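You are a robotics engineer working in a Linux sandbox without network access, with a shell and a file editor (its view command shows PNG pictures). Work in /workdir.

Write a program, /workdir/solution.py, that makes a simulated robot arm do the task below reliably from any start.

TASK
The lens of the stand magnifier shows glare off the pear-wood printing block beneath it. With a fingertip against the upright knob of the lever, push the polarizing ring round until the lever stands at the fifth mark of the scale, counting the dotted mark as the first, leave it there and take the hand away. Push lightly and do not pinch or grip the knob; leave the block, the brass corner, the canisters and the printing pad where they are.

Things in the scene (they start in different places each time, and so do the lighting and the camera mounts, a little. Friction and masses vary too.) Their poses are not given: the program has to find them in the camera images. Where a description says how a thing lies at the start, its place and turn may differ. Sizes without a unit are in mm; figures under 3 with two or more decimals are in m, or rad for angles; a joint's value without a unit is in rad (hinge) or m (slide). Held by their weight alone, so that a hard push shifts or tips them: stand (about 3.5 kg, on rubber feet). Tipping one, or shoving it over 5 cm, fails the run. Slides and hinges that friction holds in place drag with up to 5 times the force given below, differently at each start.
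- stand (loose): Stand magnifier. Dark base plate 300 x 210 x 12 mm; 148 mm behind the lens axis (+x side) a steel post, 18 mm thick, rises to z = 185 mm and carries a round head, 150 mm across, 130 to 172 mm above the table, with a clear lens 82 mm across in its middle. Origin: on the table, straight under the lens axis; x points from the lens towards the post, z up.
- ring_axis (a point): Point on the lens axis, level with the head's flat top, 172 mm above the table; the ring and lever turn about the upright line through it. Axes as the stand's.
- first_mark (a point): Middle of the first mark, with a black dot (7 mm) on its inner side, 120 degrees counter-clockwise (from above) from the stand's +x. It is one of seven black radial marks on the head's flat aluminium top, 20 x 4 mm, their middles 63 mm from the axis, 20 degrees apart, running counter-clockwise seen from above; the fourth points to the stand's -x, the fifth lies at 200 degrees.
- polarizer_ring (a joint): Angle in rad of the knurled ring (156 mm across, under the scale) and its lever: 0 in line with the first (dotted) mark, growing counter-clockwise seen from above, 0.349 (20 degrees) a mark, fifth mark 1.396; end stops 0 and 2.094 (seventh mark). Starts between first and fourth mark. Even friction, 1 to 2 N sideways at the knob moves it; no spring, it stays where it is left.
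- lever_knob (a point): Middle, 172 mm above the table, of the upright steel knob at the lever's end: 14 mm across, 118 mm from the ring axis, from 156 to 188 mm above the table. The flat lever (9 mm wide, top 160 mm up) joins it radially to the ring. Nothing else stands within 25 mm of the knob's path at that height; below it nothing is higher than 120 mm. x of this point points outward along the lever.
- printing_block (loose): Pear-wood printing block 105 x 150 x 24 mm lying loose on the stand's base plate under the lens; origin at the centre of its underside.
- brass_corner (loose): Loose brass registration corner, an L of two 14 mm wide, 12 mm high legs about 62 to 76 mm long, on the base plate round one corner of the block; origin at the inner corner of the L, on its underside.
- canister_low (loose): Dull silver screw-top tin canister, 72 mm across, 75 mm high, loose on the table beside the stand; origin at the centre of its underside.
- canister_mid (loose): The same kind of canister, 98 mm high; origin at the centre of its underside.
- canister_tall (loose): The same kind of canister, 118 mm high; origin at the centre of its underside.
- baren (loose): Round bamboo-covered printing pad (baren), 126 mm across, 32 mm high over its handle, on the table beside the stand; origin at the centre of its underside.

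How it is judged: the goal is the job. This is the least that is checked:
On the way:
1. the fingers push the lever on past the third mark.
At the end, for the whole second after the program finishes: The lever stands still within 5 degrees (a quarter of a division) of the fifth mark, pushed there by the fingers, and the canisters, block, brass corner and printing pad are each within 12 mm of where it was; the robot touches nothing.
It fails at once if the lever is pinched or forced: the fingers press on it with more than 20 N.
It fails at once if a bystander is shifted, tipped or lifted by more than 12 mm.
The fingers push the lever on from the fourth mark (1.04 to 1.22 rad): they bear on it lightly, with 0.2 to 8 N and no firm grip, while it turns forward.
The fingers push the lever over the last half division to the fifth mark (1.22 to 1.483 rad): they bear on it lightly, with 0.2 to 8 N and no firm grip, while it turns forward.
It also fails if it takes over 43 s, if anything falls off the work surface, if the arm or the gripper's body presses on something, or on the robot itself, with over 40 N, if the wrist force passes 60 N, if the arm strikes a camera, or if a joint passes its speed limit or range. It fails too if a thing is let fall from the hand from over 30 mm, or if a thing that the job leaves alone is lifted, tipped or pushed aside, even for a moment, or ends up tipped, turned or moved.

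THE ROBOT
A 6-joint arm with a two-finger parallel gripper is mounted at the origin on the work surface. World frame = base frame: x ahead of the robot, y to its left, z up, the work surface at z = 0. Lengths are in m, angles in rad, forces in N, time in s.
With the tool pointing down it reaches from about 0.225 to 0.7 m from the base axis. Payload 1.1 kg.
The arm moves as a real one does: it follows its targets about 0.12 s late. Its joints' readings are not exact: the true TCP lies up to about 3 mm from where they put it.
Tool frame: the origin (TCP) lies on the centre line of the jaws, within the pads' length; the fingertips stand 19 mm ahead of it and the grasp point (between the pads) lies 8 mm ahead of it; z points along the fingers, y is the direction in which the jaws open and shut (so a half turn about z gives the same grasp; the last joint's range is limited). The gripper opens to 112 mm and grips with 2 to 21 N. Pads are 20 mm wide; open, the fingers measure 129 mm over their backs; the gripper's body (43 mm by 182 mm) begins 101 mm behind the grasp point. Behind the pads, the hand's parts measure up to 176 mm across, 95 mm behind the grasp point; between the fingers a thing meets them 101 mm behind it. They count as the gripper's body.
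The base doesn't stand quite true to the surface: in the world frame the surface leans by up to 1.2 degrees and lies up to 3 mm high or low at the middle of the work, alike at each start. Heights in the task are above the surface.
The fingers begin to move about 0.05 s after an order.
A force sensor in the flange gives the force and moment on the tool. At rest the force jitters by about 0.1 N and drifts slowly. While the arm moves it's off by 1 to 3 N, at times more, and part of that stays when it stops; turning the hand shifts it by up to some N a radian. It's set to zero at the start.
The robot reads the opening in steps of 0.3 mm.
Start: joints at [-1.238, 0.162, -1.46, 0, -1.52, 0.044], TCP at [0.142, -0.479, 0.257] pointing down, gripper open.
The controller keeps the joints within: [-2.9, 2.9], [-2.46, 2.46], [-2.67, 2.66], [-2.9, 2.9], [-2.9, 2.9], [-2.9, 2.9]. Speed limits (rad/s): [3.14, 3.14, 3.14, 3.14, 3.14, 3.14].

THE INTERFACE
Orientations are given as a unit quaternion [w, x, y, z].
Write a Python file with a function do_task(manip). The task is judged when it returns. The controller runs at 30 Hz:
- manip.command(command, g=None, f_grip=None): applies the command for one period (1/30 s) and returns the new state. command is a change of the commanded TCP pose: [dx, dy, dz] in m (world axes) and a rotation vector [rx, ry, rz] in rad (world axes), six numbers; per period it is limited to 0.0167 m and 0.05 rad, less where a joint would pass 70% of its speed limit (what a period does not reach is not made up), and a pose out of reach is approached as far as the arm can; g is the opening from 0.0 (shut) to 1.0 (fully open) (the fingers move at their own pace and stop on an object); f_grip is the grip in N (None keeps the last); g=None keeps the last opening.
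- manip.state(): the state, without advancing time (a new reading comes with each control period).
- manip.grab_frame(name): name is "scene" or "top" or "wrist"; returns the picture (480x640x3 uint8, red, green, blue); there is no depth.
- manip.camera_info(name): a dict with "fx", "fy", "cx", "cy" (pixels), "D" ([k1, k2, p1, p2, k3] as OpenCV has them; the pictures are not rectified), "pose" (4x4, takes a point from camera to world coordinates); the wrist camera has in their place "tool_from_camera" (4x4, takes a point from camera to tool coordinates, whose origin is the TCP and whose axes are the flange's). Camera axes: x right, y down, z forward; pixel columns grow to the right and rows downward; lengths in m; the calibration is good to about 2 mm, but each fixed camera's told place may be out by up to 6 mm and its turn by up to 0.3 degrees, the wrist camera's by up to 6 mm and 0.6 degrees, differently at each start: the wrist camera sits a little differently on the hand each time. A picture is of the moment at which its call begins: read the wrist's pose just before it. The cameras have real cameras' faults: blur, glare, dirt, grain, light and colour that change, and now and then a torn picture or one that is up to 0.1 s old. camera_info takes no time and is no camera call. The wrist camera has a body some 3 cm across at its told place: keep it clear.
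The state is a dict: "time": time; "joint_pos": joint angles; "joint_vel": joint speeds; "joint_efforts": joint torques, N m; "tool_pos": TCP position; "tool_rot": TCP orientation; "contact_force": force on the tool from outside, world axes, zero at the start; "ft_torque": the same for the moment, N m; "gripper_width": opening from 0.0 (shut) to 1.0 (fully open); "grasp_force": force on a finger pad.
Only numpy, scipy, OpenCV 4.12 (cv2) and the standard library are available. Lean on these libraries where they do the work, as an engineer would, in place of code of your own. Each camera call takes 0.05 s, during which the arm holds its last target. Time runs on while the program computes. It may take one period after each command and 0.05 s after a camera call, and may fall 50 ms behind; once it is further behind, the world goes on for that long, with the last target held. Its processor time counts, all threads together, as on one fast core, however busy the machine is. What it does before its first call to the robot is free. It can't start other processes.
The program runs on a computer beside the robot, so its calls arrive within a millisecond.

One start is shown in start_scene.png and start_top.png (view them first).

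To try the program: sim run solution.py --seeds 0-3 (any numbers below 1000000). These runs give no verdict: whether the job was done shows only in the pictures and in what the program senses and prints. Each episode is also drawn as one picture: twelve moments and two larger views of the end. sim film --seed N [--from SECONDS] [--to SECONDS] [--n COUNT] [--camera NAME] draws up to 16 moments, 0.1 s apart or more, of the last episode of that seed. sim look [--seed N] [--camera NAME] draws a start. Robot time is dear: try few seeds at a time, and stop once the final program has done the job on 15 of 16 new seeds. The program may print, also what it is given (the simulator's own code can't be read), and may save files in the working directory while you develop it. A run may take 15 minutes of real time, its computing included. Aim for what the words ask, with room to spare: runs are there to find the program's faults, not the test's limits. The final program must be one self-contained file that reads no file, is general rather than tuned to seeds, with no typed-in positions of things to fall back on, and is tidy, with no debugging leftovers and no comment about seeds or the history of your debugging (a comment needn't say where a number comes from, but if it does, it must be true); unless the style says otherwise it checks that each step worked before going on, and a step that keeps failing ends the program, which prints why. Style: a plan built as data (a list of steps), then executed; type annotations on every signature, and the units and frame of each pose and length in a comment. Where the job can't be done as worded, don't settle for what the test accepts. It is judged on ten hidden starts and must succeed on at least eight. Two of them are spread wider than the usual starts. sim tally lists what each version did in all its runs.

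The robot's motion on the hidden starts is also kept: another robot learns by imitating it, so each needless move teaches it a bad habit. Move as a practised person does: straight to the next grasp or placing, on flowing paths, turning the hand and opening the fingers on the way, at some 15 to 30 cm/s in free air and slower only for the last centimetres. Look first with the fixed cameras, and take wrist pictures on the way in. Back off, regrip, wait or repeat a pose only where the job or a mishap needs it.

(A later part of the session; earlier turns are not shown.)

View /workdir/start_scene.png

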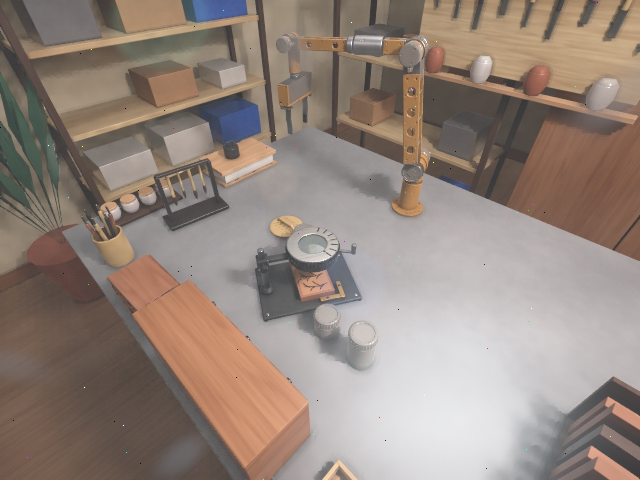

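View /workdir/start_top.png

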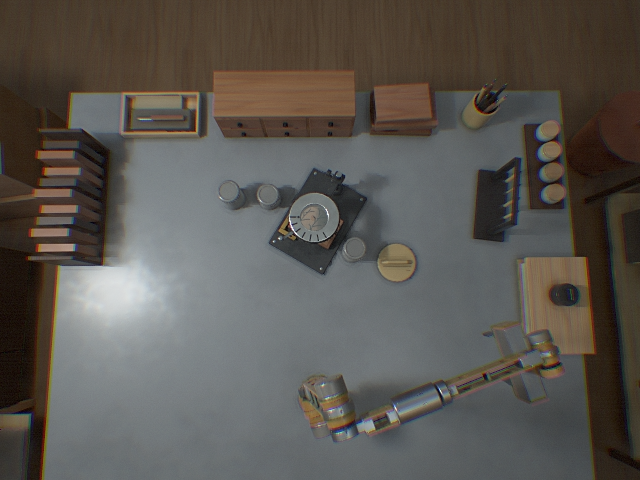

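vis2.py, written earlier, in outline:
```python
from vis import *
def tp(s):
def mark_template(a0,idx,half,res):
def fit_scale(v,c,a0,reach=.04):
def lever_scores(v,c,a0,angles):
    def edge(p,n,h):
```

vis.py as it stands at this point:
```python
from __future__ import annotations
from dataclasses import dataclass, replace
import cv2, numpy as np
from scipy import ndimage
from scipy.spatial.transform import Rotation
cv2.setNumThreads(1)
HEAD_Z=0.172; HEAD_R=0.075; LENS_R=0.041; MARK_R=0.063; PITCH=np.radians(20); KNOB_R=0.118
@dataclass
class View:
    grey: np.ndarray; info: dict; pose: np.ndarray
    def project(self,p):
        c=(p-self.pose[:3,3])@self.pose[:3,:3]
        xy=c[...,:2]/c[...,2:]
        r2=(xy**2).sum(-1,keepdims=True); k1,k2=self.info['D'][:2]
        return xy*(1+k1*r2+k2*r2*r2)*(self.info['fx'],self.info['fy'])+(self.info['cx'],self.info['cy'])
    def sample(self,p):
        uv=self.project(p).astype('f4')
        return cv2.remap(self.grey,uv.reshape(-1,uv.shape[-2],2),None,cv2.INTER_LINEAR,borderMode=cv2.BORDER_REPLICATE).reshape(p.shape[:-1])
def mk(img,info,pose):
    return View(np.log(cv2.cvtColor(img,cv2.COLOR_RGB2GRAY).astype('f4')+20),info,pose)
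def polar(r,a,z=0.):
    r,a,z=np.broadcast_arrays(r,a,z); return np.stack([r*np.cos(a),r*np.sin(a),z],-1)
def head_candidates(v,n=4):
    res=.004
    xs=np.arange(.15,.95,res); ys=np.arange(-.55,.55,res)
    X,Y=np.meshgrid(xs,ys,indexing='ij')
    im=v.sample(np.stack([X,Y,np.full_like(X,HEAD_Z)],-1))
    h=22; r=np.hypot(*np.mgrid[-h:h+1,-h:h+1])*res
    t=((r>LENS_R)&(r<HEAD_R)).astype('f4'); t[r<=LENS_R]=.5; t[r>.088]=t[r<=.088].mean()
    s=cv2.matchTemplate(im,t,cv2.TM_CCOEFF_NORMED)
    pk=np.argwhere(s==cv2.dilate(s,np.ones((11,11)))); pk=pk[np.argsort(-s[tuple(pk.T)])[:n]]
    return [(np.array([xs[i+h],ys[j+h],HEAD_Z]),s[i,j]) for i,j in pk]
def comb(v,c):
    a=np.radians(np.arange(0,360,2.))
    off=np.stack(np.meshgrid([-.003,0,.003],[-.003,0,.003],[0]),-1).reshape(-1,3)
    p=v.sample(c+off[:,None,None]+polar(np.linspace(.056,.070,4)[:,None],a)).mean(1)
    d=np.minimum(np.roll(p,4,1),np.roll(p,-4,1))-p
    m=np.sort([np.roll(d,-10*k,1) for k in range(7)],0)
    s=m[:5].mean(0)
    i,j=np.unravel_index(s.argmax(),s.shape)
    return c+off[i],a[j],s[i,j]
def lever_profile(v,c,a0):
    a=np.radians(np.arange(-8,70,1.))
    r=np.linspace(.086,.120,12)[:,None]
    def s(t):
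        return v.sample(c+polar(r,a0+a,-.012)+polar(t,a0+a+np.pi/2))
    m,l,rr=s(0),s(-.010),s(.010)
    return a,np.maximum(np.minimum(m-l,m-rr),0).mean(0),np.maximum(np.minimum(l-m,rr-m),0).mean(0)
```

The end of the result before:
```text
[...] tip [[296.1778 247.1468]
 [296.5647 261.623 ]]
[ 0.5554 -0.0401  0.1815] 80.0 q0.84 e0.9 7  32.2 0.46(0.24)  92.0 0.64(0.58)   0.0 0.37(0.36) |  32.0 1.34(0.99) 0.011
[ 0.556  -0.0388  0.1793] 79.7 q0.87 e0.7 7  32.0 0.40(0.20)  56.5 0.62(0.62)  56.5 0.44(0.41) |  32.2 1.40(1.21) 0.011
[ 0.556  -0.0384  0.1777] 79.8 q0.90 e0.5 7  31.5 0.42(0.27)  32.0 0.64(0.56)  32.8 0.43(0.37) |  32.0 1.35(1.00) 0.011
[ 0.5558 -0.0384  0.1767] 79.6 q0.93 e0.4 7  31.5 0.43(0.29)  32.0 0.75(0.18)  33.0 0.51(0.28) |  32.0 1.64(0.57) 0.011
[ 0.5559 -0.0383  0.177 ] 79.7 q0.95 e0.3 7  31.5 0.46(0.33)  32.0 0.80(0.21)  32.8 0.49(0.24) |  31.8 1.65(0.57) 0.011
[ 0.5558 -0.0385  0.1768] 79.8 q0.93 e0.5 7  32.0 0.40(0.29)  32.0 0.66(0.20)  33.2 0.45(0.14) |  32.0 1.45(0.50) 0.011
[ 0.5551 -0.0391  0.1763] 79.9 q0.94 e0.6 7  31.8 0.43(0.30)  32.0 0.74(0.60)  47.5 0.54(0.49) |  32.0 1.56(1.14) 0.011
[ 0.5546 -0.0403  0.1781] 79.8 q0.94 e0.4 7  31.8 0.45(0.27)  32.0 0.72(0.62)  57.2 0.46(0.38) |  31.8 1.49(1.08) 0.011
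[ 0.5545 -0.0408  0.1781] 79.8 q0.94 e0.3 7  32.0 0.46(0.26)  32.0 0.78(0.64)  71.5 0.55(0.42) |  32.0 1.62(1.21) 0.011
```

```bash
cd /workdir; cat > f.py <<'E'
from vis2 import *
import pickle
o=pickle.load(open('d/p0.pkl','rb')); i=o['wrist_i']
v=View(o['wrist'][0].astype('f4').mean(2),i,i['tool_from_camera'])
Z,X=np.mgrid[-.04:.03:.0001,-.025:.025:.0001]
a=v.sample(np.stack([X,X*0-.056,Z],-1)); a=np.clip(a*2,0,255).astype('u1')
a[::100]=255;a[:,50::100]=255
b=cv2.resize(cv2.imread('pics/look_4.png',0)[235:335,140:240],(700,700),interpolation=cv2.INTER_CUBIC)
c=cv2.resize(o['scene'][0][40:140,245:345].mean(2).astype('u1'),(700,700),interpolation=cv2.INTER_CUBIC)
cv2.imwrite('m.png',np.hstack([a[:700],cv2.convertScaleAbs(b,alpha=2),c]))
E
python3 f.py; for s in 3 4 5 6 7 8 9 10 11; do sim look --seed $s --camera wrist; done
python3 -c "
import cv2,numpy as np
t=[cv2.resize(cv2.imread(f'pics/look_{k}.png')[220:440,100:480],None,fx=1.6,fy=1.6) for k in range(5,14)]
cv2.imwrite('m2.png',np.vstack([np.hstack(t[i:i+3]) for i in (0,3,6)]))"; ls pics
```

View /workdir/m.png

```text
picture: /workdir/pics/look_5.png
picture: /workdir/pics/look_6.png
picture: /workdir/pics/look_7.png
picture: /workdir/pics/look_8.png
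picture: /workdir/pics/look_9.png
picture: /workdir/pics/look_10.png
picture: /workdir/pics/look_11.png
picture: /workdir/pics/look_12.png
picture: /workdir/pics/look_13.png
film_15_0.png
film_15_1.png
film_15_2.png
look_1.png
look_10.png
look_11.png
look_12.png
look_13.png
look_2.png
look_3.png
look_4.png
look_5.png
look_6.png
look_7.png
look_8.png
look_9.png
```

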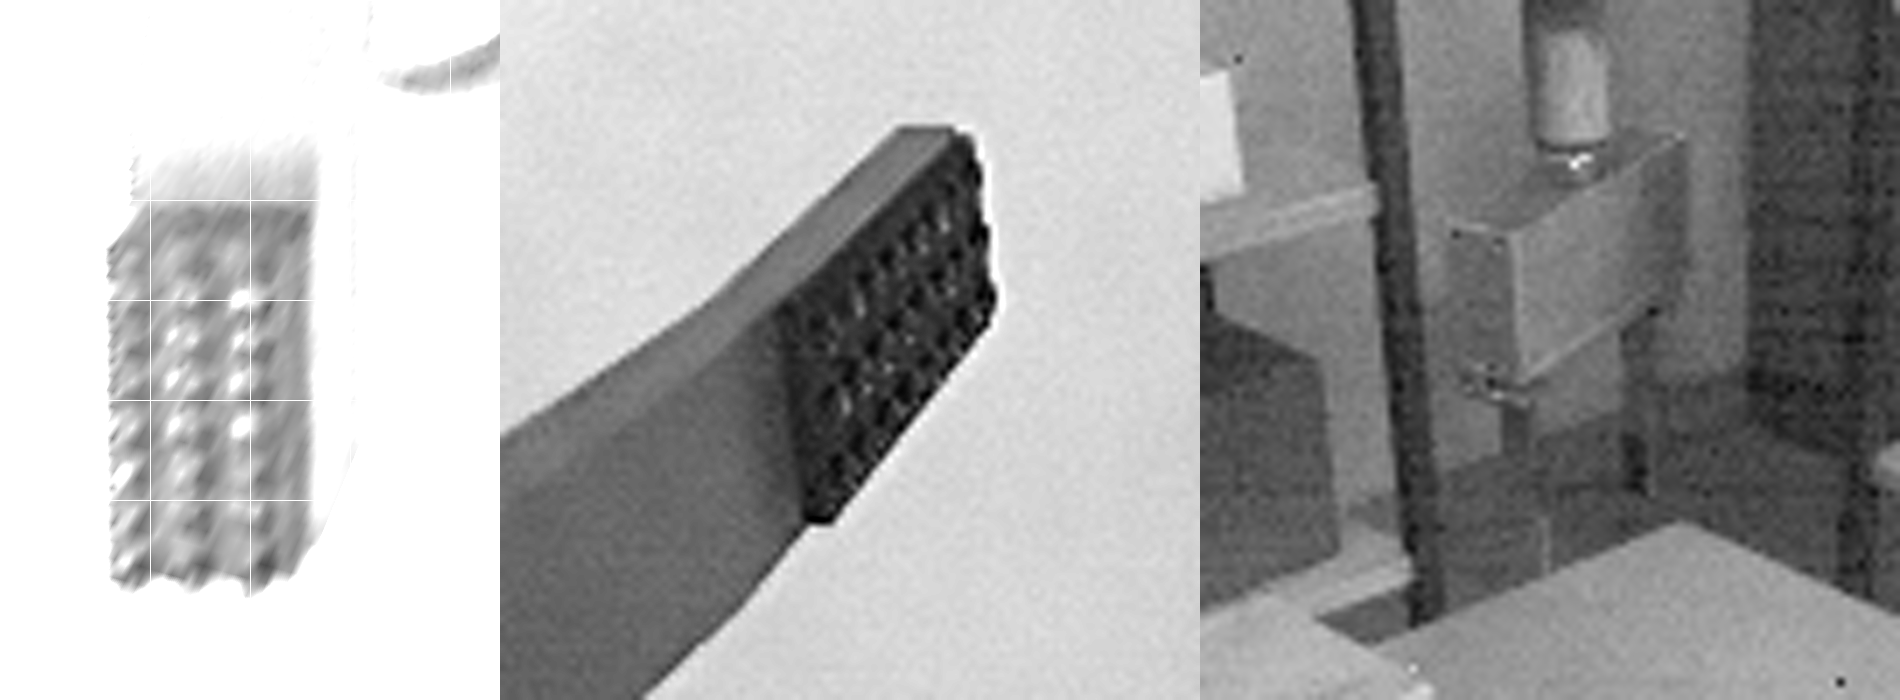

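View /workdir/m2.png

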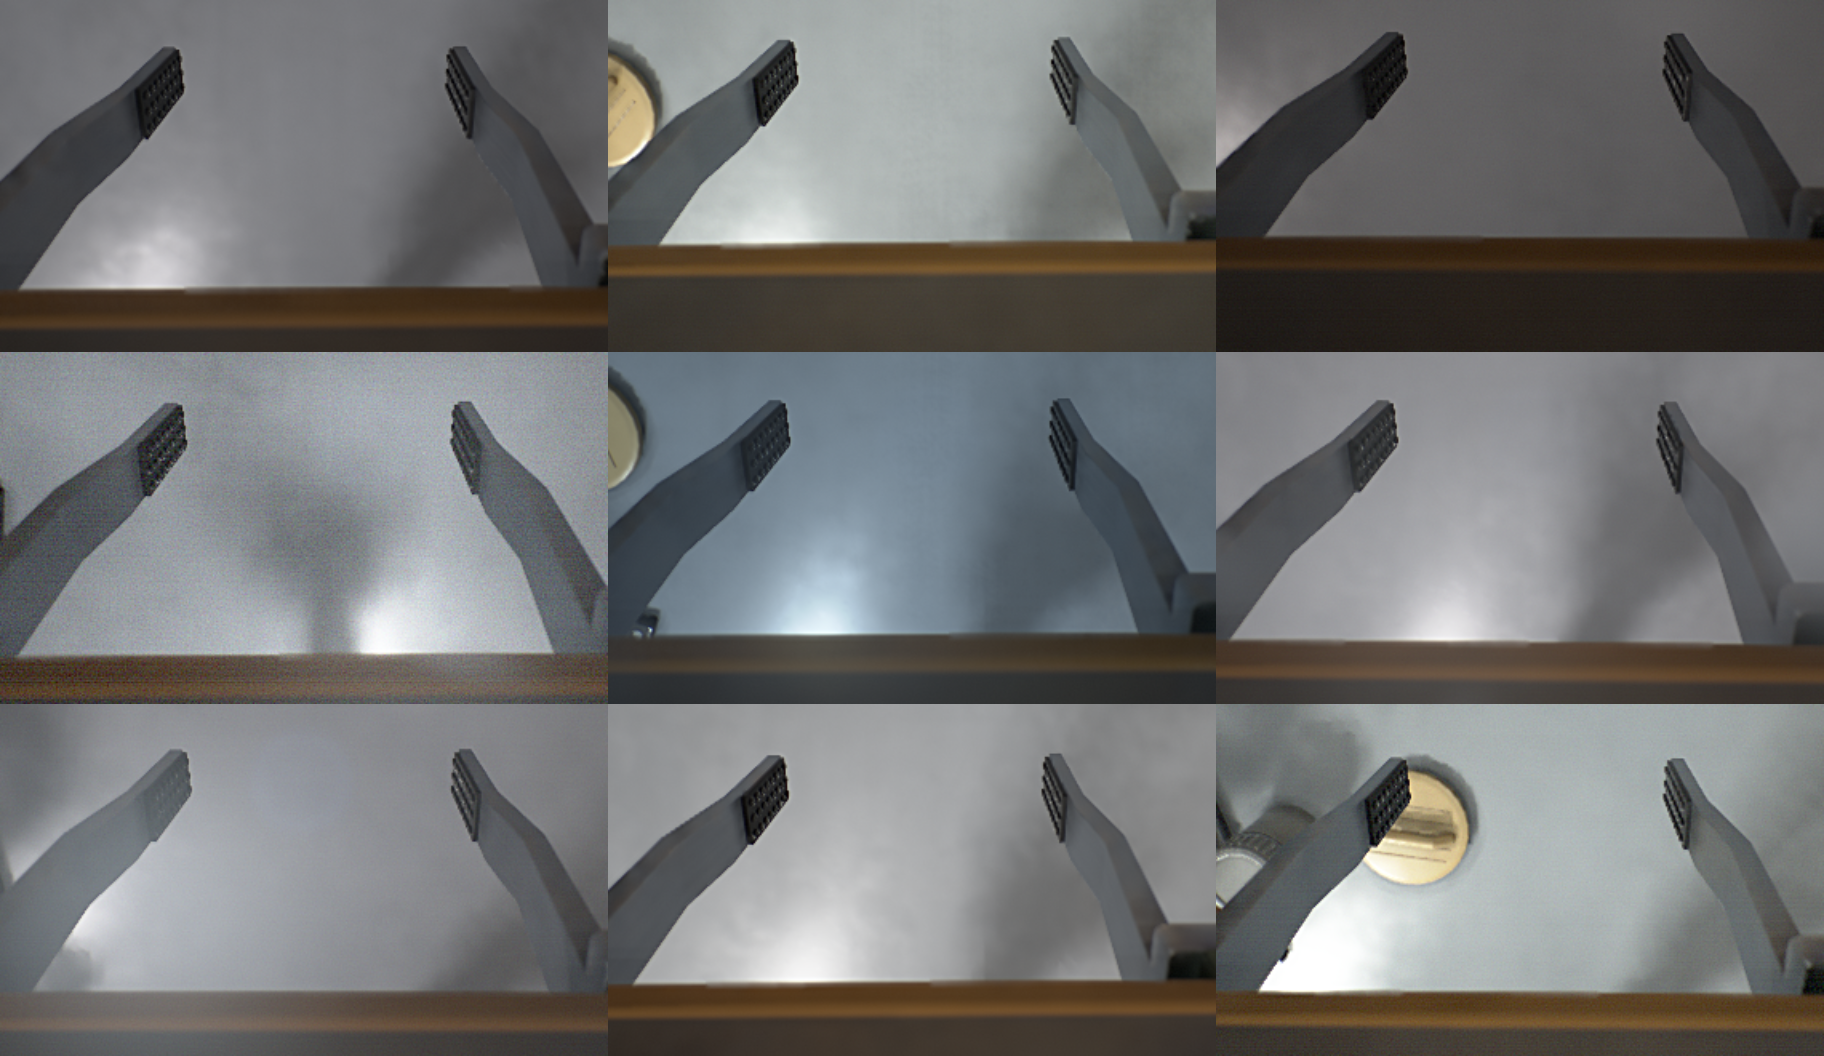

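```bash
cd /workdir; cat > solution.py <<'E'
"""Push the magnifier's polarizing lever to the fifth mark with the side of the closed fingertips.

Lengths are in m, angles in rad, times in s and forces in N. Points are in the world (base) frame
unless a comment says otherwise, and bearings run counter-clockwise from world +x, seen from above.
A hand pose is [x, y, z, yaw]: the TCP in the world frame and the bearing of the tool's x axis,
with the fingers pointing down.
"""
from __future__ import annotations

from collections import Counter
from dataclasses import dataclass, replace
from typing import Any, Callable

import cv2
import numpy as np
from scipy.spatial.transform import Rotation

cv2.setNumThreads(1)

# The stand. Radii are from the ring axis, heights from the head's top unless noted (m).
HEAD_HEIGHT = 0.172  # above the table
HEAD_RADIUS = 0.075
LENS_RADIUS = 0.041
MARK_RADIUS = 0.063
MARK_LENGTH = 0.020
MARK_WIDTH = 0.004
LEVER_TOP = -0.012
LEVER_WIDTH = 0.009
KNOB_ORBIT = 0.118
KNOB_RADIUS = 0.007
KNOB_TOP = 0.016
MARKS = np.radians(20.0) * np.arange(7)  # rad from the dotted mark
GOAL = float(MARKS[4])

# The hand, in the tool frame (m).
JAW_SPAN = 0.112
FINGER_THICKNESS = 0.0085
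PAD_HALF_WIDTH = 0.010  # along x
FINGERTIP = 0.019  # along z; the pads reach as far behind the TCP
OPENING = 0.02  # share of the span: too narrow to take the knob, yet the pads do not touch

# Motion.
PERIOD = 1.0 / 30.0  # s
ARM_LAG = 0.12  # s
TRAVEL_SPEED = 0.27  # m/s
TURN_SPEED = 1.1  # rad/s
PUSH_SPEED = 0.07  # m/s
TIP_DEPTH = 0.022  # m of fingertip below the knob's top while pushing
HOVER = 0.055  # m above the pushing height
STANDOFF = np.radians(7.0)  # rad of ring turn left clear between finger and knob
PUSH_FORCE_LIMIT = 15.0  # N
LANDING_FORCE_LIMIT = 8.0  # N

# Checks (rad of ring turn).
AGREEMENT = np.radians(3.0)
TRIM_TOLERANCE = np.radians(1.8)
GOAL_TOLERANCE = np.radians(3.2)
MAX_TRIM = np.radians(10.0)
MAX_TRIES = 3

UP = np.array([0.0, 0.0, 1.0])


class StepFailed(Exception):
    """A step's check did not pass; the message says why."""


def polar(radius: Any, bearing: Any, z: Any = 0.0) -> np.ndarray:
    """Vectors (..., 3) in m from radius (m), bearing (rad) and height (m), broadcast together."""
    radius, bearing, z = np.broadcast_arrays(radius, bearing, z)
    return np.stack([radius * np.cos(bearing), radius * np.sin(bearing), z], axis=-1)


def wrap(angle: float) -> float:
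    """The same angle (rad) within -pi to pi."""
    return (angle + np.pi) % (2.0 * np.pi) - np.pi


@dataclass(frozen=True)
class Stand:
    """Where the magnifier and its lever are."""

    centre: np.ndarray  # ring axis at the head's top, world frame, m
    zero: float  # bearing of the dotted mark, rad
    lever: float = 0.0  # ring angle from the dotted mark, rad


# ---------------------------------------------------------------------------------------- vision


@dataclass(frozen=True)
class View:
    """A picture that can be sampled at 3-D points."""

    image: np.ndarray  # log brightness, so that contrasts depend little on the exposure
    info: dict[str, Any]
    pose: np.ndarray  # 4x4, camera frame to the frame of the sampled points, m

    @staticmethod
    def of(rgb: np.ndarray, info: dict[str, Any], pose: np.ndarray) -> View:
        grey = cv2.cvtColor(rgb, cv2.COLOR_RGB2GRAY).astype(np.float32)
        return View(np.log(grey + 20.0), info, np.asarray(pose))

    @property
    def eye(self) -> np.ndarray:
        """The camera's place (m) in the frame of the sampled points."""
        return self.pose[:3, 3]

    def sample(self, points: np.ndarray) -> np.ndarray:
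        """Brightness at points (..., n, 3), in m."""
        seen = ((points - self.eye) @ self.pose[:3, :3]).astype(np.float32)
        x, y = seen[..., 0] / seen[..., 2], seen[..., 1] / seen[..., 2]
        r2 = x * x + y * y
        gain = 1.0 + r2 * (self.info["D"][0] + r2 * self.info["D"][1])
        maps = [(v * gain * self.info[f] + self.info[c]).astype(np.float32).reshape(-1, x.shape[-1])
                for v, f, c in ((x, "fx", "cx"), (y, "fy", "cy"))]
        values = cv2.remap(self.image, *maps, cv2.INTER_LINEAR, borderMode=cv2.BORDER_REPLICATE)
        return values.reshape(x.shape)


def level_grid(half: int, cell: float) -> np.ndarray:
    """A level square of (2 * half + 1)^2 offsets (m), rows along x and columns along y."""
    x, y = np.mgrid[-half:half + 1, -half:half + 1] * cell
    return np.stack([x, y, np.zeros_like(x)], axis=-1)


def mark_mask(offsets: np.ndarray, bearing: float, cell: float) -> np.ndarray:
    """Coverage (0 to 1) of the cells at offsets (m) from a mark's middle by that mark."""
    along = MARK_LENGTH / 2 - np.abs(offsets @ polar(1.0, bearing))
    across = MARK_WIDTH / 2 - np.abs(offsets @ polar(1.0, bearing + np.pi / 2))
    cover = np.clip(along / cell + 0.5, 0, 1) * np.clip(across / cell + 0.5, 0, 1)
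    return cover.astype(np.float32)


def best_shift(image: np.ndarray, template: np.ndarray, cell: float) -> tuple[np.ndarray, float]:
    """Offset (m) from the middle of a level grid at which a template fits best, and how well."""
    scores = cv2.matchTemplate(image, template, cv2.TM_CCOEFF_NORMED)
    _, score, _, (column, row) = cv2.minMaxLoc(scores)
    middle = scores.shape[0] // 2
    return np.array([row - middle, column - middle, 0.0]) * cell, score


def search_scale(view: View) -> Stand | None:
    """Search the arm's reach for a bright annulus that carries seven dark marks."""
    cell, half = 0.004, 22  # m, cells
    area = level_grid(150, cell) + [0.45, 0.0, HEAD_HEIGHT]  # world frame, m
    radius = np.linalg.norm(level_grid(half, cell), axis=-1)
    annulus = np.select([radius <= LENS_RADIUS, radius < HEAD_RADIUS, radius <= half * cell],
                        [0.5, 1.0, 0.0], 0.6).astype(np.float32)
    match = cv2.matchTemplate(view.sample(area), annulus, cv2.TM_CCOEFF_NORMED)
    peaks = np.argwhere(match == cv2.dilate(match, np.ones((11, 11))))
    peaks = peaks[np.argsort(-match[tuple(peaks.T)])[:6]] + half
    centres = (area[tuple(peaks.T)][:, None] + level_grid(1, 0.003).reshape(-1, 3)).reshape(-1, 3)

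    step = np.radians(2.0)
    bearings = np.arange(180) * step
    radii = MARK_RADIUS + np.linspace(-0.007, 0.007, 4)  # m
    rings = view.sample(centres[:, None, None] + polar(radii[:, None], bearings)).mean(axis=1)
    dark = np.minimum(np.roll(rings, 4, axis=1), np.roll(rings, -4, axis=1)) - rings
    comb = np.sort([np.roll(dark, -round(mark / step), axis=1) for mark in MARKS], axis=0)
    contrast = comb[:5].mean(axis=0)
    which, turn = np.unravel_index(contrast.argmax(), contrast.shape)
    return Stand(centres[which], float(bearings[turn])) if contrast.max() > 0.06 else None


def fit_scale(view: View, guess: Stand, reach: float) -> Stand | None:
    """Fit the scale to its marks, looking within reach (m) of a guess; their size gives depth."""
    cell, half = 0.001, 80  # m, cells
    plan = view.sample(guess.centre + level_grid(half + round(reach / cell), cell))
    dark = cv2.morphologyEx(cv2.GaussianBlur(plan, (0, 0), 0.8), cv2.MORPH_BLACKHAT, np.ones((9, 9)))
    grid = level_grid(half, cell)
    comb = sum(mark_mask(grid - polar(MARK_RADIUS, b), b, cell) for b in guess.zero + MARKS)
    centre = guess.centre + best_shift(dark, cv2.GaussianBlur(comb, (0, 0), 1.5), cell)[0]

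    cell = 0.0005  # m
    bar = -cv2.GaussianBlur(mark_mask(level_grid(23, cell), 0.0, cell), (0, 0), 1.0)
    model, found = [], []  # middles of the marks on the scale and in the world frame, m
    for mark in MARKS:
        turn = Rotation.from_euler("z", guess.zero + mark).as_matrix()
        middle = centre + turn @ polar(MARK_RADIUS, 0.0)
        patch = view.sample(middle + level_grid(35, cell) @ turn.T)
        shift, score = best_shift(patch[:, 15:-15], bar[:, 15:-15], cell)
        if score > 0.5:
            model.append(polar(MARK_RADIUS, mark)[:2])
            found.append((middle + turn @ shift)[:2])
    if len(found) < 5:
        return None
    fit, inliers = cv2.estimateAffinePartial2D(np.array(model), np.array(found),
                                               ransacReprojThreshold=0.002)
    if fit is None or inliers.sum() < 5:
        return None
    size = np.hypot(*fit[:, 0])
    centre = view.eye + (np.append(fit[:, 2], centre[2]) - view.eye) / size
    return Stand(centre, float(np.arctan2(fit[1, 0], fit[0, 0]))) if abs(size - 1) < 0.12 else None


def lever_evidence(view: View, stand: Stand, angles: np.ndarray) -> np.ndarray:
    """How well the outlines of lever and knob fit the picture at each ring angle (rad)."""
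    bearing = (stand.zero + angles)[:, None]
    probe = max(0.0012, 0.9 * np.linalg.norm(view.eye - stand.centre) / view.info["fx"])  # m
    knob = stand.centre + polar(KNOB_ORBIT, bearing)
    sight = knob - view.eye
    parts = (  # points on a part's centre line (m), bearing across it (rad), its half width (m)
        (stand.centre + polar(np.linspace(0.084, 0.108, 9), bearing, LEVER_TOP),
         bearing + np.pi / 2, LEVER_WIDTH / 2),
        (knob + np.linspace(LEVER_TOP + 0.002, KNOB_TOP - 0.002, 9)[:, None] * UP,
         np.arctan2(sight[..., 1], sight[..., 0]) + np.pi / 2, KNOB_RADIUS),
        (knob + KNOB_TOP * UP, bearing + np.arange(9) * np.pi / 9, KNOB_RADIUS - 0.0005),
    )
    evidence = np.zeros(len(angles))
    for points, across, half_width in parts:
        both_edges = 1.0
        for side in (across, across + np.pi):
            jump = (view.sample(points + polar(half_width - probe, side))
                    - view.sample(points + polar(half_width + probe, side)))
            both_edges = both_edges * np.abs(jump.reshape(-1, 3, 3).mean(axis=2))
        evidence += np.log((both_edges ** 0.25).mean(axis=1) + 0.05)
    return evidence


def find_lever(sightings: list[tuple[View, Stand]], last: float) -> float:
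    """The ring angle (rad), up to last, that all the views together support best."""
    angles = np.arange(np.radians(-3.0), last + np.radians(5.0), np.radians(0.25))
    evidence = sum(lever_evidence(view, stand, angles) for view, stand in sightings)
    return float(angles[np.argmax(evidence)])


def mount_error(view: View, opening: float) -> np.ndarray:
    """Shift (tool frame, m) of the wrist camera from its told place, from the open, dark pads."""
    along = np.linspace(-0.8, 0.8, 5)
    rim = np.array([(s, t) for s in (-1, 1) for t in along] + [(t, s) for s in (-1, 1) for t in along])
    outward = np.trunc(rim) * [0.0012, 0.0025]  # m along the tool's x and z
    rim = rim * [PAD_HALF_WIDTH, FINGERTIP]
    face = opening * JAW_SPAN / 2 + 0.001  # m along the tool's y
    inner, outer = (np.vstack([np.insert(edge, 1, y, axis=1) for y in (-face, face)])
                    for edge in (rim - outward, rim + outward))
    shifts = np.mgrid[-8:9, -8:9, -7:8].reshape(3, -1).T * 0.001
    jump = view.sample(outer - shifts[:, None]) - view.sample(inner - shifts[:, None])
    contrast = np.tanh(jump / 0.3).mean(axis=1)
    if contrast.max() < 0.3:
        raise StepFailed("the finger pads are not clear in the wrist picture")
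    return shifts[contrast > 0.95 * contrast.max()].mean(axis=0)


# ---------------------------------------------------------------------------------------- motion


@dataclass(frozen=True)
class Stroke:
    """One smooth movement. Strokes that overlap in time add up, which rounds the path's corners."""

    path: Callable[[float], np.ndarray]  # progress (0 to 1) to hand displacement (m, m, m, rad)
    start: float  # s
    duration: float  # s
    ramp: float  # s spent speeding up, and again slowing down

    def displacement(self, time: float) -> np.ndarray:
        """How far (world frame; m, m, m, rad) this stroke has moved the hand by a time (s)."""
        def run_up(elapsed: float) -> float:
            rising = np.clip(elapsed / self.ramp, 0.0, 1.0)
            return self.ramp * (rising ** 3 - rising ** 4 / 2) + max(elapsed - self.ramp, 0.0)

        cruise = self.duration - self.ramp
        elapsed = time - self.start
        return self.path((run_up(elapsed) - run_up(elapsed - cruise)) / cruise)


class Arm:
    """Plays strokes on the robot and takes up the steady part of its following error."""

    def __init__(self, manip: Any) -> None:
        self.manip = manip
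        self.state = manip.state()
        self.origin = self.pose()  # hand pose that the strokes start from
        self.sent = self.origin.copy()  # hand pose commanded so far
        self.trim = np.zeros(4)  # added to the commands, world frame (m, m, m, rad)
        self.strokes: list[Stroke] = []

    @property
    def time(self) -> float:
        return float(self.state["time"])

    def tool_frame(self) -> np.ndarray:
        """Measured 4x4 transform from the tool frame to the world frame (m)."""
        frame = np.eye(4)
        frame[:3, :3] = Rotation.from_quat(np.roll(self.state["tool_rot"], -1)).as_matrix()
        frame[:3, 3] = self.state["tool_pos"]
        return frame

    def pose(self) -> np.ndarray:
        """Measured hand pose."""
        frame = self.tool_frame()
        return np.append(frame[:3, 3], np.arctan2(frame[1, 0], frame[0, 0]))

    def planned(self, time: float) -> np.ndarray:
        """Hand pose that the strokes ask for at a time (s)."""
        return self.origin + sum(stroke.displacement(time) for stroke in self.strokes)

    def destination(self) -> np.ndarray:
        """Hand pose once every stroke has ended."""
        return self.origin + sum(stroke.path(1.0) for stroke in self.strokes)

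    def follow(self, path: Callable[[float], np.ndarray], duration: float, ramp: float) -> None:
        """Start a stroke now, lasting duration (s), along a path of hand poses."""
        first = path(0.0)
        self.strokes.append(Stroke(lambda u: path(u) - first, self.time, duration,
                                   min(ramp, duration / 2)))

    def head_for(self, pose: np.ndarray, at_least: float) -> None:
        """Start a straight stroke, no briefer than at_least (s), that makes the hand end at pose."""
        move = pose - self.destination()
        cruise = max(np.linalg.norm(move[:3]) / TRAVEL_SPEED, abs(move[3]) / TURN_SPEED)
        self.follow(lambda u: u * move, max(cruise + min(cruise, 0.7), at_least), 0.7)

    def run(self, until_end: float = 0.0, force_limit: float = PUSH_FORCE_LIMIT) -> None:
        """Move until until_end (s) after the last stroke ends; a negative time leaves it running."""
        stop = max(stroke.start + stroke.duration for stroke in self.strokes) + until_end
        at_rest = np.array(self.state["contact_force"])
        while self.time < stop:
            self.tick()
            force = np.linalg.norm(self.state["contact_force"] - at_rest)
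            if force > force_limit:
                self.origin, self.strokes = self.pose(), []
                self.tick()
                raise StepFailed(f"the hand met a force of {force:.0f} N")

    def tick(self) -> None:
        """Command one control period."""
        due = self.planned(self.time - ARM_LAG)
        wanted = self.planned(self.time + PERIOD)
        if np.linalg.norm((wanted - due)[:3]) < 0.02:
            error = (due - self.pose())[:3]
            self.trim[:3] = np.clip(self.trim[:3] + 0.08 * error, -0.008, 0.008)
        move = wanted + self.trim - self.sent
        move /= max(1.0, np.linalg.norm(move[:3]) / 0.016, abs(move[3]) / 0.048)
        self.sent += move
        self.state = self.manip.command([*move[:3], 0.0, 0.0, move[3]], g=OPENING)


# ------------------------------------------------------------------------------------------- job


class Job:
    """What is known of the scene, and the steps; each raises StepFailed if its check fails."""

    stand: Stand

    def __init__(self, manip: Any) -> None:
        self.manip = manip
        self.arm = Arm(manip)
        self.wrist_info = manip.camera_info("wrist")
        self.mount = np.array(self.wrist_info["tool_from_camera"])  # camera to tool frame, m
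        self.sense = 1.0  # +1 pushes counter-clockwise, -1 back after an overshoot

    def hand_pose(self, angle: float, lift: float = 0.0) -> np.ndarray:
        """Hand pose, raised by lift (m), with a finger's back on the knob at a ring angle (rad).

        The tool's x points inwards along the lever, so the finger's flat back pushes squarely
        along the knob's path and the wrist camera hangs over the scale.
        """
        centre, zero = self.stand.centre, self.stand.zero
        behind = KNOB_RADIUS + FINGER_THICKNESS + OPENING * JAW_SPAN / 2  # m
        height = KNOB_TOP - TIP_DEPTH + FINGERTIP + lift  # m above the head's top
        tcp = (centre + polar(KNOB_ORBIT, zero + angle, height)
               - polar(self.sense * behind, zero + angle + np.pi / 2))
        return np.append(tcp, wrap(zero + MARKS[2] - np.pi) + angle - MARKS[2])

    def landing_pose(self, lift: float = 0.0) -> np.ndarray:
        """Hand pose just behind the knob, raised by lift (m)."""
        return self.hand_pose(self.stand.lever - self.sense * STANDOFF, lift)

    def sweep(self, start: float, end: float) -> None:
        """Start a stroke along the knob's path between two ring angles (rad)."""
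        stand = self.stand
        length = abs(end - start) * KNOB_ORBIT  # m
        poses = np.array([self.hand_pose(a) for a in np.linspace(start, end, 65)])
        del stand
        self.arm.follow(CubicSpline(np.linspace(0.0, 1.0, 65), poses), length / PUSH_SPEED + 0.6, 0.6)

    def look(self, expected: float) -> Stand:
        """Read scale and lever with the wrist camera.

        A reading counts once it agrees with the expected ring angle (rad) or an earlier reading.
        """
        angles = [expected]
        for _ in range(5):
            self.arm.state = self.manip.state()
            pose = self.arm.tool_frame() @ self.mount
            view = View.of(self.manip.grab_frame("wrist"), self.wrist_info, pose)
            stand = fit_scale(view, self.stand, 0.035)
            if stand is not None:
                lever = find_lever([(view, stand)], MARKS[-1])
                if min(abs(lever - angle) for angle in angles) < AGREEMENT:
                    self.arm.state = self.manip.state()
                    return replace(stand, lever=lever)
                angles.append(lever)
            for _ in range(3):
                self.arm.tick()
        raise StepFailed("the wrist camera cannot read the scale and the lever")

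    def survey(self) -> None:
        """Find the scale and the lever with the fixed cameras."""
        sightings = []
        for name in ("top", "scene"):
            info = self.manip.camera_info(name)
            view = View.of(self.manip.grab_frame(name), info, info["pose"])
            guess = search_scale(view)
            stand = guess and fit_scale(view, guess, 0.010)
            if stand is not None:
                sightings.append((view, stand))
        if not sightings:
            raise StepFailed("neither fixed camera shows the magnifier's scale")
        # From so far off the marks' size says little about depth; the head's known height does.
        centres = np.array([view.eye + (stand.centre - view.eye) * (HEAD_HEIGHT - view.eye[2])
                            / (stand.centre - view.eye)[2] for view, stand in sightings])
        if np.linalg.norm(centres[0] - centres[-1]) > 0.04:
            raise StepFailed("the fixed cameras disagree about where the magnifier is")
        self.stand = Stand(centres.mean(axis=0), sightings[0][1].zero, find_lever(sightings, MARKS[3]))

    def calibrate(self) -> None:
        """Correct the wrist camera's told place so that it sees the finger pads where they are."""
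        view = View.of(self.manip.grab_frame("wrist"), self.wrist_info, self.mount)
        self.mount[:3, 3] += mount_error(view, self.arm.state["gripper_width"])

    def approach(self) -> None:
        """Travel to above the landing place, closing the fingers and looking on the way in."""
        self.arm.state = self.manip.state()
        if self.arm.destination()[2] < self.landing_pose(HOVER / 2)[2]:
            self.leave_knob()
        self.sense = 1.0 if self.stand.lever < GOAL else -1.0
        self.arm.head_for(self.landing_pose(HOVER), 0.8)
        self.arm.run(-0.25)
        self.stand = self.look(self.stand.lever)
        self.sense = 1.0 if self.stand.lever < GOAL else -1.0
        correction = np.linalg.norm((self.landing_pose(HOVER) - self.arm.destination())[:2])  # m
        self.arm.head_for(self.landing_pose(HOVER), 0.5)
        if correction > 0.015:
            self.arm.run()
        if self.arm.state["gripper_width"] * JAW_SPAN > KNOB_RADIUS:
            raise StepFailed("the fingers did not close")

    def lower(self) -> None:
        """Bring the fingertips down behind the knob, looking once more as the descent begins."""
        self.arm.head_for(self.landing_pose(), 1.0)
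        self.arm.run(-0.65, LANDING_FORCE_LIMIT)
        height = self.stand.centre[2]
        self.stand = self.look(self.stand.lever)
        self.stand.centre[2] = (self.stand.centre[2] + height) / 2
        self.arm.head_for(self.landing_pose(), 0.45)
        self.arm.run(-0.15, LANDING_FORCE_LIMIT)
        miss = np.linalg.norm((self.arm.pose() - self.landing_pose())[:3])  # m
        if miss > 0.012:
            raise StepFailed(f"the hand is {miss * 1000:.0f} mm from its place behind the knob")

    def push(self) -> None:
        """Carry the knob round to the fifth mark, and a little further if it then reads short."""
        start, end = self.stand.lever - self.sense * STANDOFF, GOAL  # ring angles, rad
        for _ in range(MAX_TRIES):
            self.sweep(start, end)
            self.arm.run(ARM_LAG)
            self.stand = self.look(GOAL)
            short = self.sense * (GOAL - self.stand.lever)
            if -GOAL_TOLERANCE < short < TRIM_TOLERANCE:
                return
            if not 0.0 < short < MAX_TRIM:
                break
            start, end = end, end + self.sense * short
        raise StepFailed(self.lever_report())

    def withdraw(self) -> None:
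        """Take the hand away and see that the lever has stayed at the mark."""
        self.leave_knob()
        self.stand = self.look(self.stand.lever)
        if abs(self.stand.lever - GOAL) > GOAL_TOLERANCE:
            raise StepFailed(self.lever_report())

    def leave_knob(self) -> None:
        """Ease back off the knob and rise clear of it in one curve."""
        pose = self.arm.destination()
        pose[:3] += polar(self.sense * 0.012, pose[3] + np.pi / 2)
        self.arm.head_for(pose, 0.5)
        self.arm.run(-0.35)
        pose[2] = self.landing_pose(HOVER + 0.02)[2]
        self.arm.head_for(pose, 0.8)
        self.arm.run(ARM_LAG)

    def lever_report(self) -> str:
        return f"the lever stands {np.degrees(self.stand.lever - GOAL):+.1f} degrees from the fifth mark"


@dataclass(frozen=True)
class Step:
    name: str
    action: Callable[[Job], None]
    resume_at: str  # the step to go back to if this one fails


PLAN = [
    Step("survey", Job.survey, resume_at="survey"),
    Step("calibrate", Job.calibrate, resume_at="calibrate"),
    Step("approach", Job.approach, resume_at="approach"),
    Step("lower", Job.lower, resume_at="approach"),
    Step("push", Job.push, resume_at="approach"),
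    Step("withdraw", Job.withdraw, resume_at="approach"),
]


def do_task(manip: Any) -> None:
    """Run the plan; a step that keeps failing ends the program."""
    job = Job(manip)
    names = [step.name for step in PLAN]
    failures: Counter[str] = Counter()
    index = 0
    while index < len(PLAN):
        step = PLAN[index]
        try:
            step.action(job)
            index += 1
        except StepFailed as reason:
            failures[step.name] += 1
            print(f"{step.name} failed: {reason}")
            if failures[step.name] == MAX_TRIES:
                print(f"Giving up: {step.name} failed {MAX_TRIES} times.")
                return
            index = names.index(step.resume_at)
    print(f"Done: {job.lever_report()}.")
E
python3 - <<'E'
s=open('/workdir/solution.py').read()
s=s.replace("        stand = self.stand\n        length","        length").replace("        del stand\n","").replace("from scipy.spatial","from scipy.interpolate import CubicSpline\nfrom scipy.spatial")
open('/workdir/solution.py','w').write(s)
E
cat > t4.py <<'E'
from solution import *
import pickle,glob,time
from vis2 import tp,pk
np.set_printoptions(precision=4,suppress=True,linewidth=200)
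o=pickle.load(open('d/p0.pkl','rb')); wi=o['wrist_i']; t=[]
for k in range(4,14):
    im=cv2.imread(f'pics/look_{k}.png'); v=View.of(im[...,::-1].copy(),wi,wi['tool_from_camera'])
    t0=time.time()
    try: e=mount_error(v,1.)
    except StepFailed as x: print(x); e=np.zeros(3)
    print(k,e*1e3,time.time()-t0)
    im=cv2.resize(im,None,fx=3,fy=3,interpolation=cv2.INTER_CUBIC)
    for y in(-.057,.057):
        P=np.array([[x,y,z] for x,z in((-.01,-.019),(.01,-.019),(.01,.019),(-.01,.019))])-e
        c=(P-v.eye)@v.pose[:3,:3]; uv=c[:,:2]/c[:,2:]*(wi['fx'],wi['fy'])+(wi['cx'],wi['cy'])
        cv2.polylines(im,[np.round(uv*3+1).astype('i4')],True,(0,255,0))
    t.append(np.hstack([im[690:960,510:690],im[690:960,1080:1260]]))
cv2.imwrite('m.png',np.vstack([np.hstack(t[:5]),np.hstack(t[5:])]))
class M:
    def __init__(s,o,k): s.o=o; s.k=k
    def state(s): return s.o['s']
    def camera_info(s,n): return wi if n=='wrist' else s.o[n+'_i']
    def grab_frame(s,n): return s.o[n][s.k]
for f in sorted(glob.glob('d/p*.pkl')):
    for k in (0,1):
        j=Job(M(pickle.load(open(f,'rb')),k)); t0=time.time(); j.survey(); print(j.stand.centre,np.degrees([j.stand.zero,j.stand.lever]),round(time.time()-t0,3),end=' ')
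    print()
A=np.radians(np.arange(-3,125,.25))
for f in sorted(glob.glob('d/w_*')):
    o=pickle.load(open(f,'rb'))
    for im,s,P in o['fr']:
        t0=time.time(); v=View.of(im,wi,tp(s)@wi['tool_from_camera']); st=fit_scale(v,Stand(o['c'],o['a0']),.035)
        print(st.centre,pk(A,lever_evidence(v,st,A)),round(time.time()-t0,3))
E
sed -i 's/    middle = scores.shape\[0\] \/\/ 2/    rows, columns = scores.shape/; s/\[row - middle, column - middle, 0.0\]/[row - rows \/\/ 2, column - columns \/\/ 2, 0.0]/' solution.py; python3 t4.py
```

View /workdir/m.png

```text
4 [2.  4.  1.5] 0.015862226486206055
5 [-0.6667 -0.6667  3.1667] 0.010793924331665039
6 [-1.3333 -0.6667 -4.3333] 0.0070455074310302734
7 [-5. -2. -2.] 0.007209062576293945
8 [-0.25 -2.    4.25] 0.007292985916137695
9 [0. 1. 1.] 0.00687408447265625
10 [1.  2.  0.5] 0.007506370544433594
11 [-0.4 -3.   1.2] 0.006660938262939453
12 [ 2.8333  3.6667 -2.    ] 0.009273767471313477
13 [ 4. -2. -2.] 0.006185054779052734
[ 0.5566 -0.0436  0.172 ] [79.4993 31.25  ] 0.037 [ 0.5566 -0.0437  0.172 ] [79.4993 31.25  ] 0.031 
[0.6428 0.0058 0.172 ] [115.0617  20.75  ] 0.032 [0.6428 0.0059 0.172 ] [115.2123  20.25  ] 0.032 
[ 0.499  -0.1319  0.172 ] [60.361 20.   ] 0.033 [ 0.4991 -0.1319  0.172 ] [60.4394 20.    ] 0.034 
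[0.5539 0.0511 0.172 ] [106.5418  36.5   ] 0.035 [0.5538 0.0509 0.172 ] [106.2803  35.    ] 0.035 
[0.5966 0.0069 0.172 ] [129.7185  10.5   ] 0.034 [0.5966 0.0069 0.172 ] [129.7616  10.5   ] 0.035 
[0.5231 0.1809 0.172 ] [144.5302  34.    ] 0.035 [0.5231 0.1808 0.172 ] [144.4485  34.    ] 0.035 
[0.5329 0.0507 0.172 ] [107.9209  25.5   ] 0.035 [0.5329 0.0507 0.172 ] [107.9209  25.5   ] 0.035 
[ 0.5477 -0.0926  0.172 ] [124.3169  38.25  ] 0.036 [ 0.5476 -0.0927  0.172 ] [124.2352  38.25  ] 0.036 
[0.6469 0.055  0.172 ] [116.8678  19.75  ] 0.036 [0.6467 0.055  0.172 ] [116.8241  19.75  ] 0.038 
[0.4987 0.0332 0.172 ] [113.3374  29.5   ] 0.037 [0.4987 0.0332 0.172 ] [113.3825  29.5   ] 0.037 
[0.5752 0.1722 0.172 ] [135.6752  16.25  ] 0.036 [0.5751 0.1723 0.172 ] [135.784  16.5  ] 0.041 
[ 0.5445 -0.0801  0.172 ] [140.8498  34.25  ] 0.04 [ 0.5446 -0.0802  0.172 ] [140.7389  34.5   ] 0.038 
[0.5228 0.1792 0.1792]  35.8 -2.81(-3.08) 0.013
[0.5232 0.1797 0.1773]  34.8 -2.28(-3.19) 0.013
[0.5227 0.1796 0.1772]  33.8 -1.64(-3.57) 0.013
[0.5225 0.1795 0.1766]  34.5 -1.95(-3.70) 0.013
[0.5225 0.1795 0.1764]  33.8 -1.89(-3.98) 0.013
[0.522  0.1792 0.1771]  34.0 -1.89(-3.96) 0.014
[0.5207 0.1784 0.1763]  34.2 -2.11(-3.86) 0.013
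[0.5196 0.1773 0.1767]  34.2 -1.79(-3.75) 0.013
[0.5193 0.1763 0.1772]  34.0 -1.71(-3.61) 0.013
[0.5472 0.0506 0.175 ]  37.0 -2.63(-3.48) 0.015
[0.5467 0.0515 0.1734]  37.8 -3.21(-3.57) 0.014
[0.546  0.0513 0.1738]  37.0 -1.95(-3.29) 0.016
[0.5459 0.0516 0.1736]  36.8 -1.65(-4.26) 0.014
[0.5459 0.0518 0.174 ]  36.8 -1.41(-4.73) 0.013
[0.5455 0.0512 0.1738]  37.0 -1.64(-3.82) 0.014
[0.5447 0.0496 0.1739]  36.8 -2.41(-3.11) 0.013
[0.5445 0.0476 0.1736]  37.0 -1.96(-3.31) 0.013
[0.545  0.0463 0.1745]  37.0 -1.73(-3.42) 0.013
[ 0.5556 -0.0399  0.1812]  32.0 -2.12(-3.22) 0.013
[ 0.5564 -0.0385  0.1785]  32.0 -2.06(-2.88) 0.013
[ 0.5563 -0.0382  0.1765]  31.8 -2.11(-3.40) 0.012
[ 0.5561 -0.0382  0.1759]  32.0 -1.68(-4.42) 0.013
[ 0.5562 -0.0382  0.1762]  31.8 -1.71(-4.33) 0.013
[ 0.5561 -0.0383  0.1761]  32.0 -1.93(-4.79) 0.014
[ 0.5553 -0.039   0.1759]  31.8 -1.83(-3.10) 0.014
[ 0.5549 -0.0401  0.1774]  31.8 -1.88(-3.27) 0.014
[ 0.5548 -0.0407  0.1774]  32.0 -1.64(-2.93) 0.013
```

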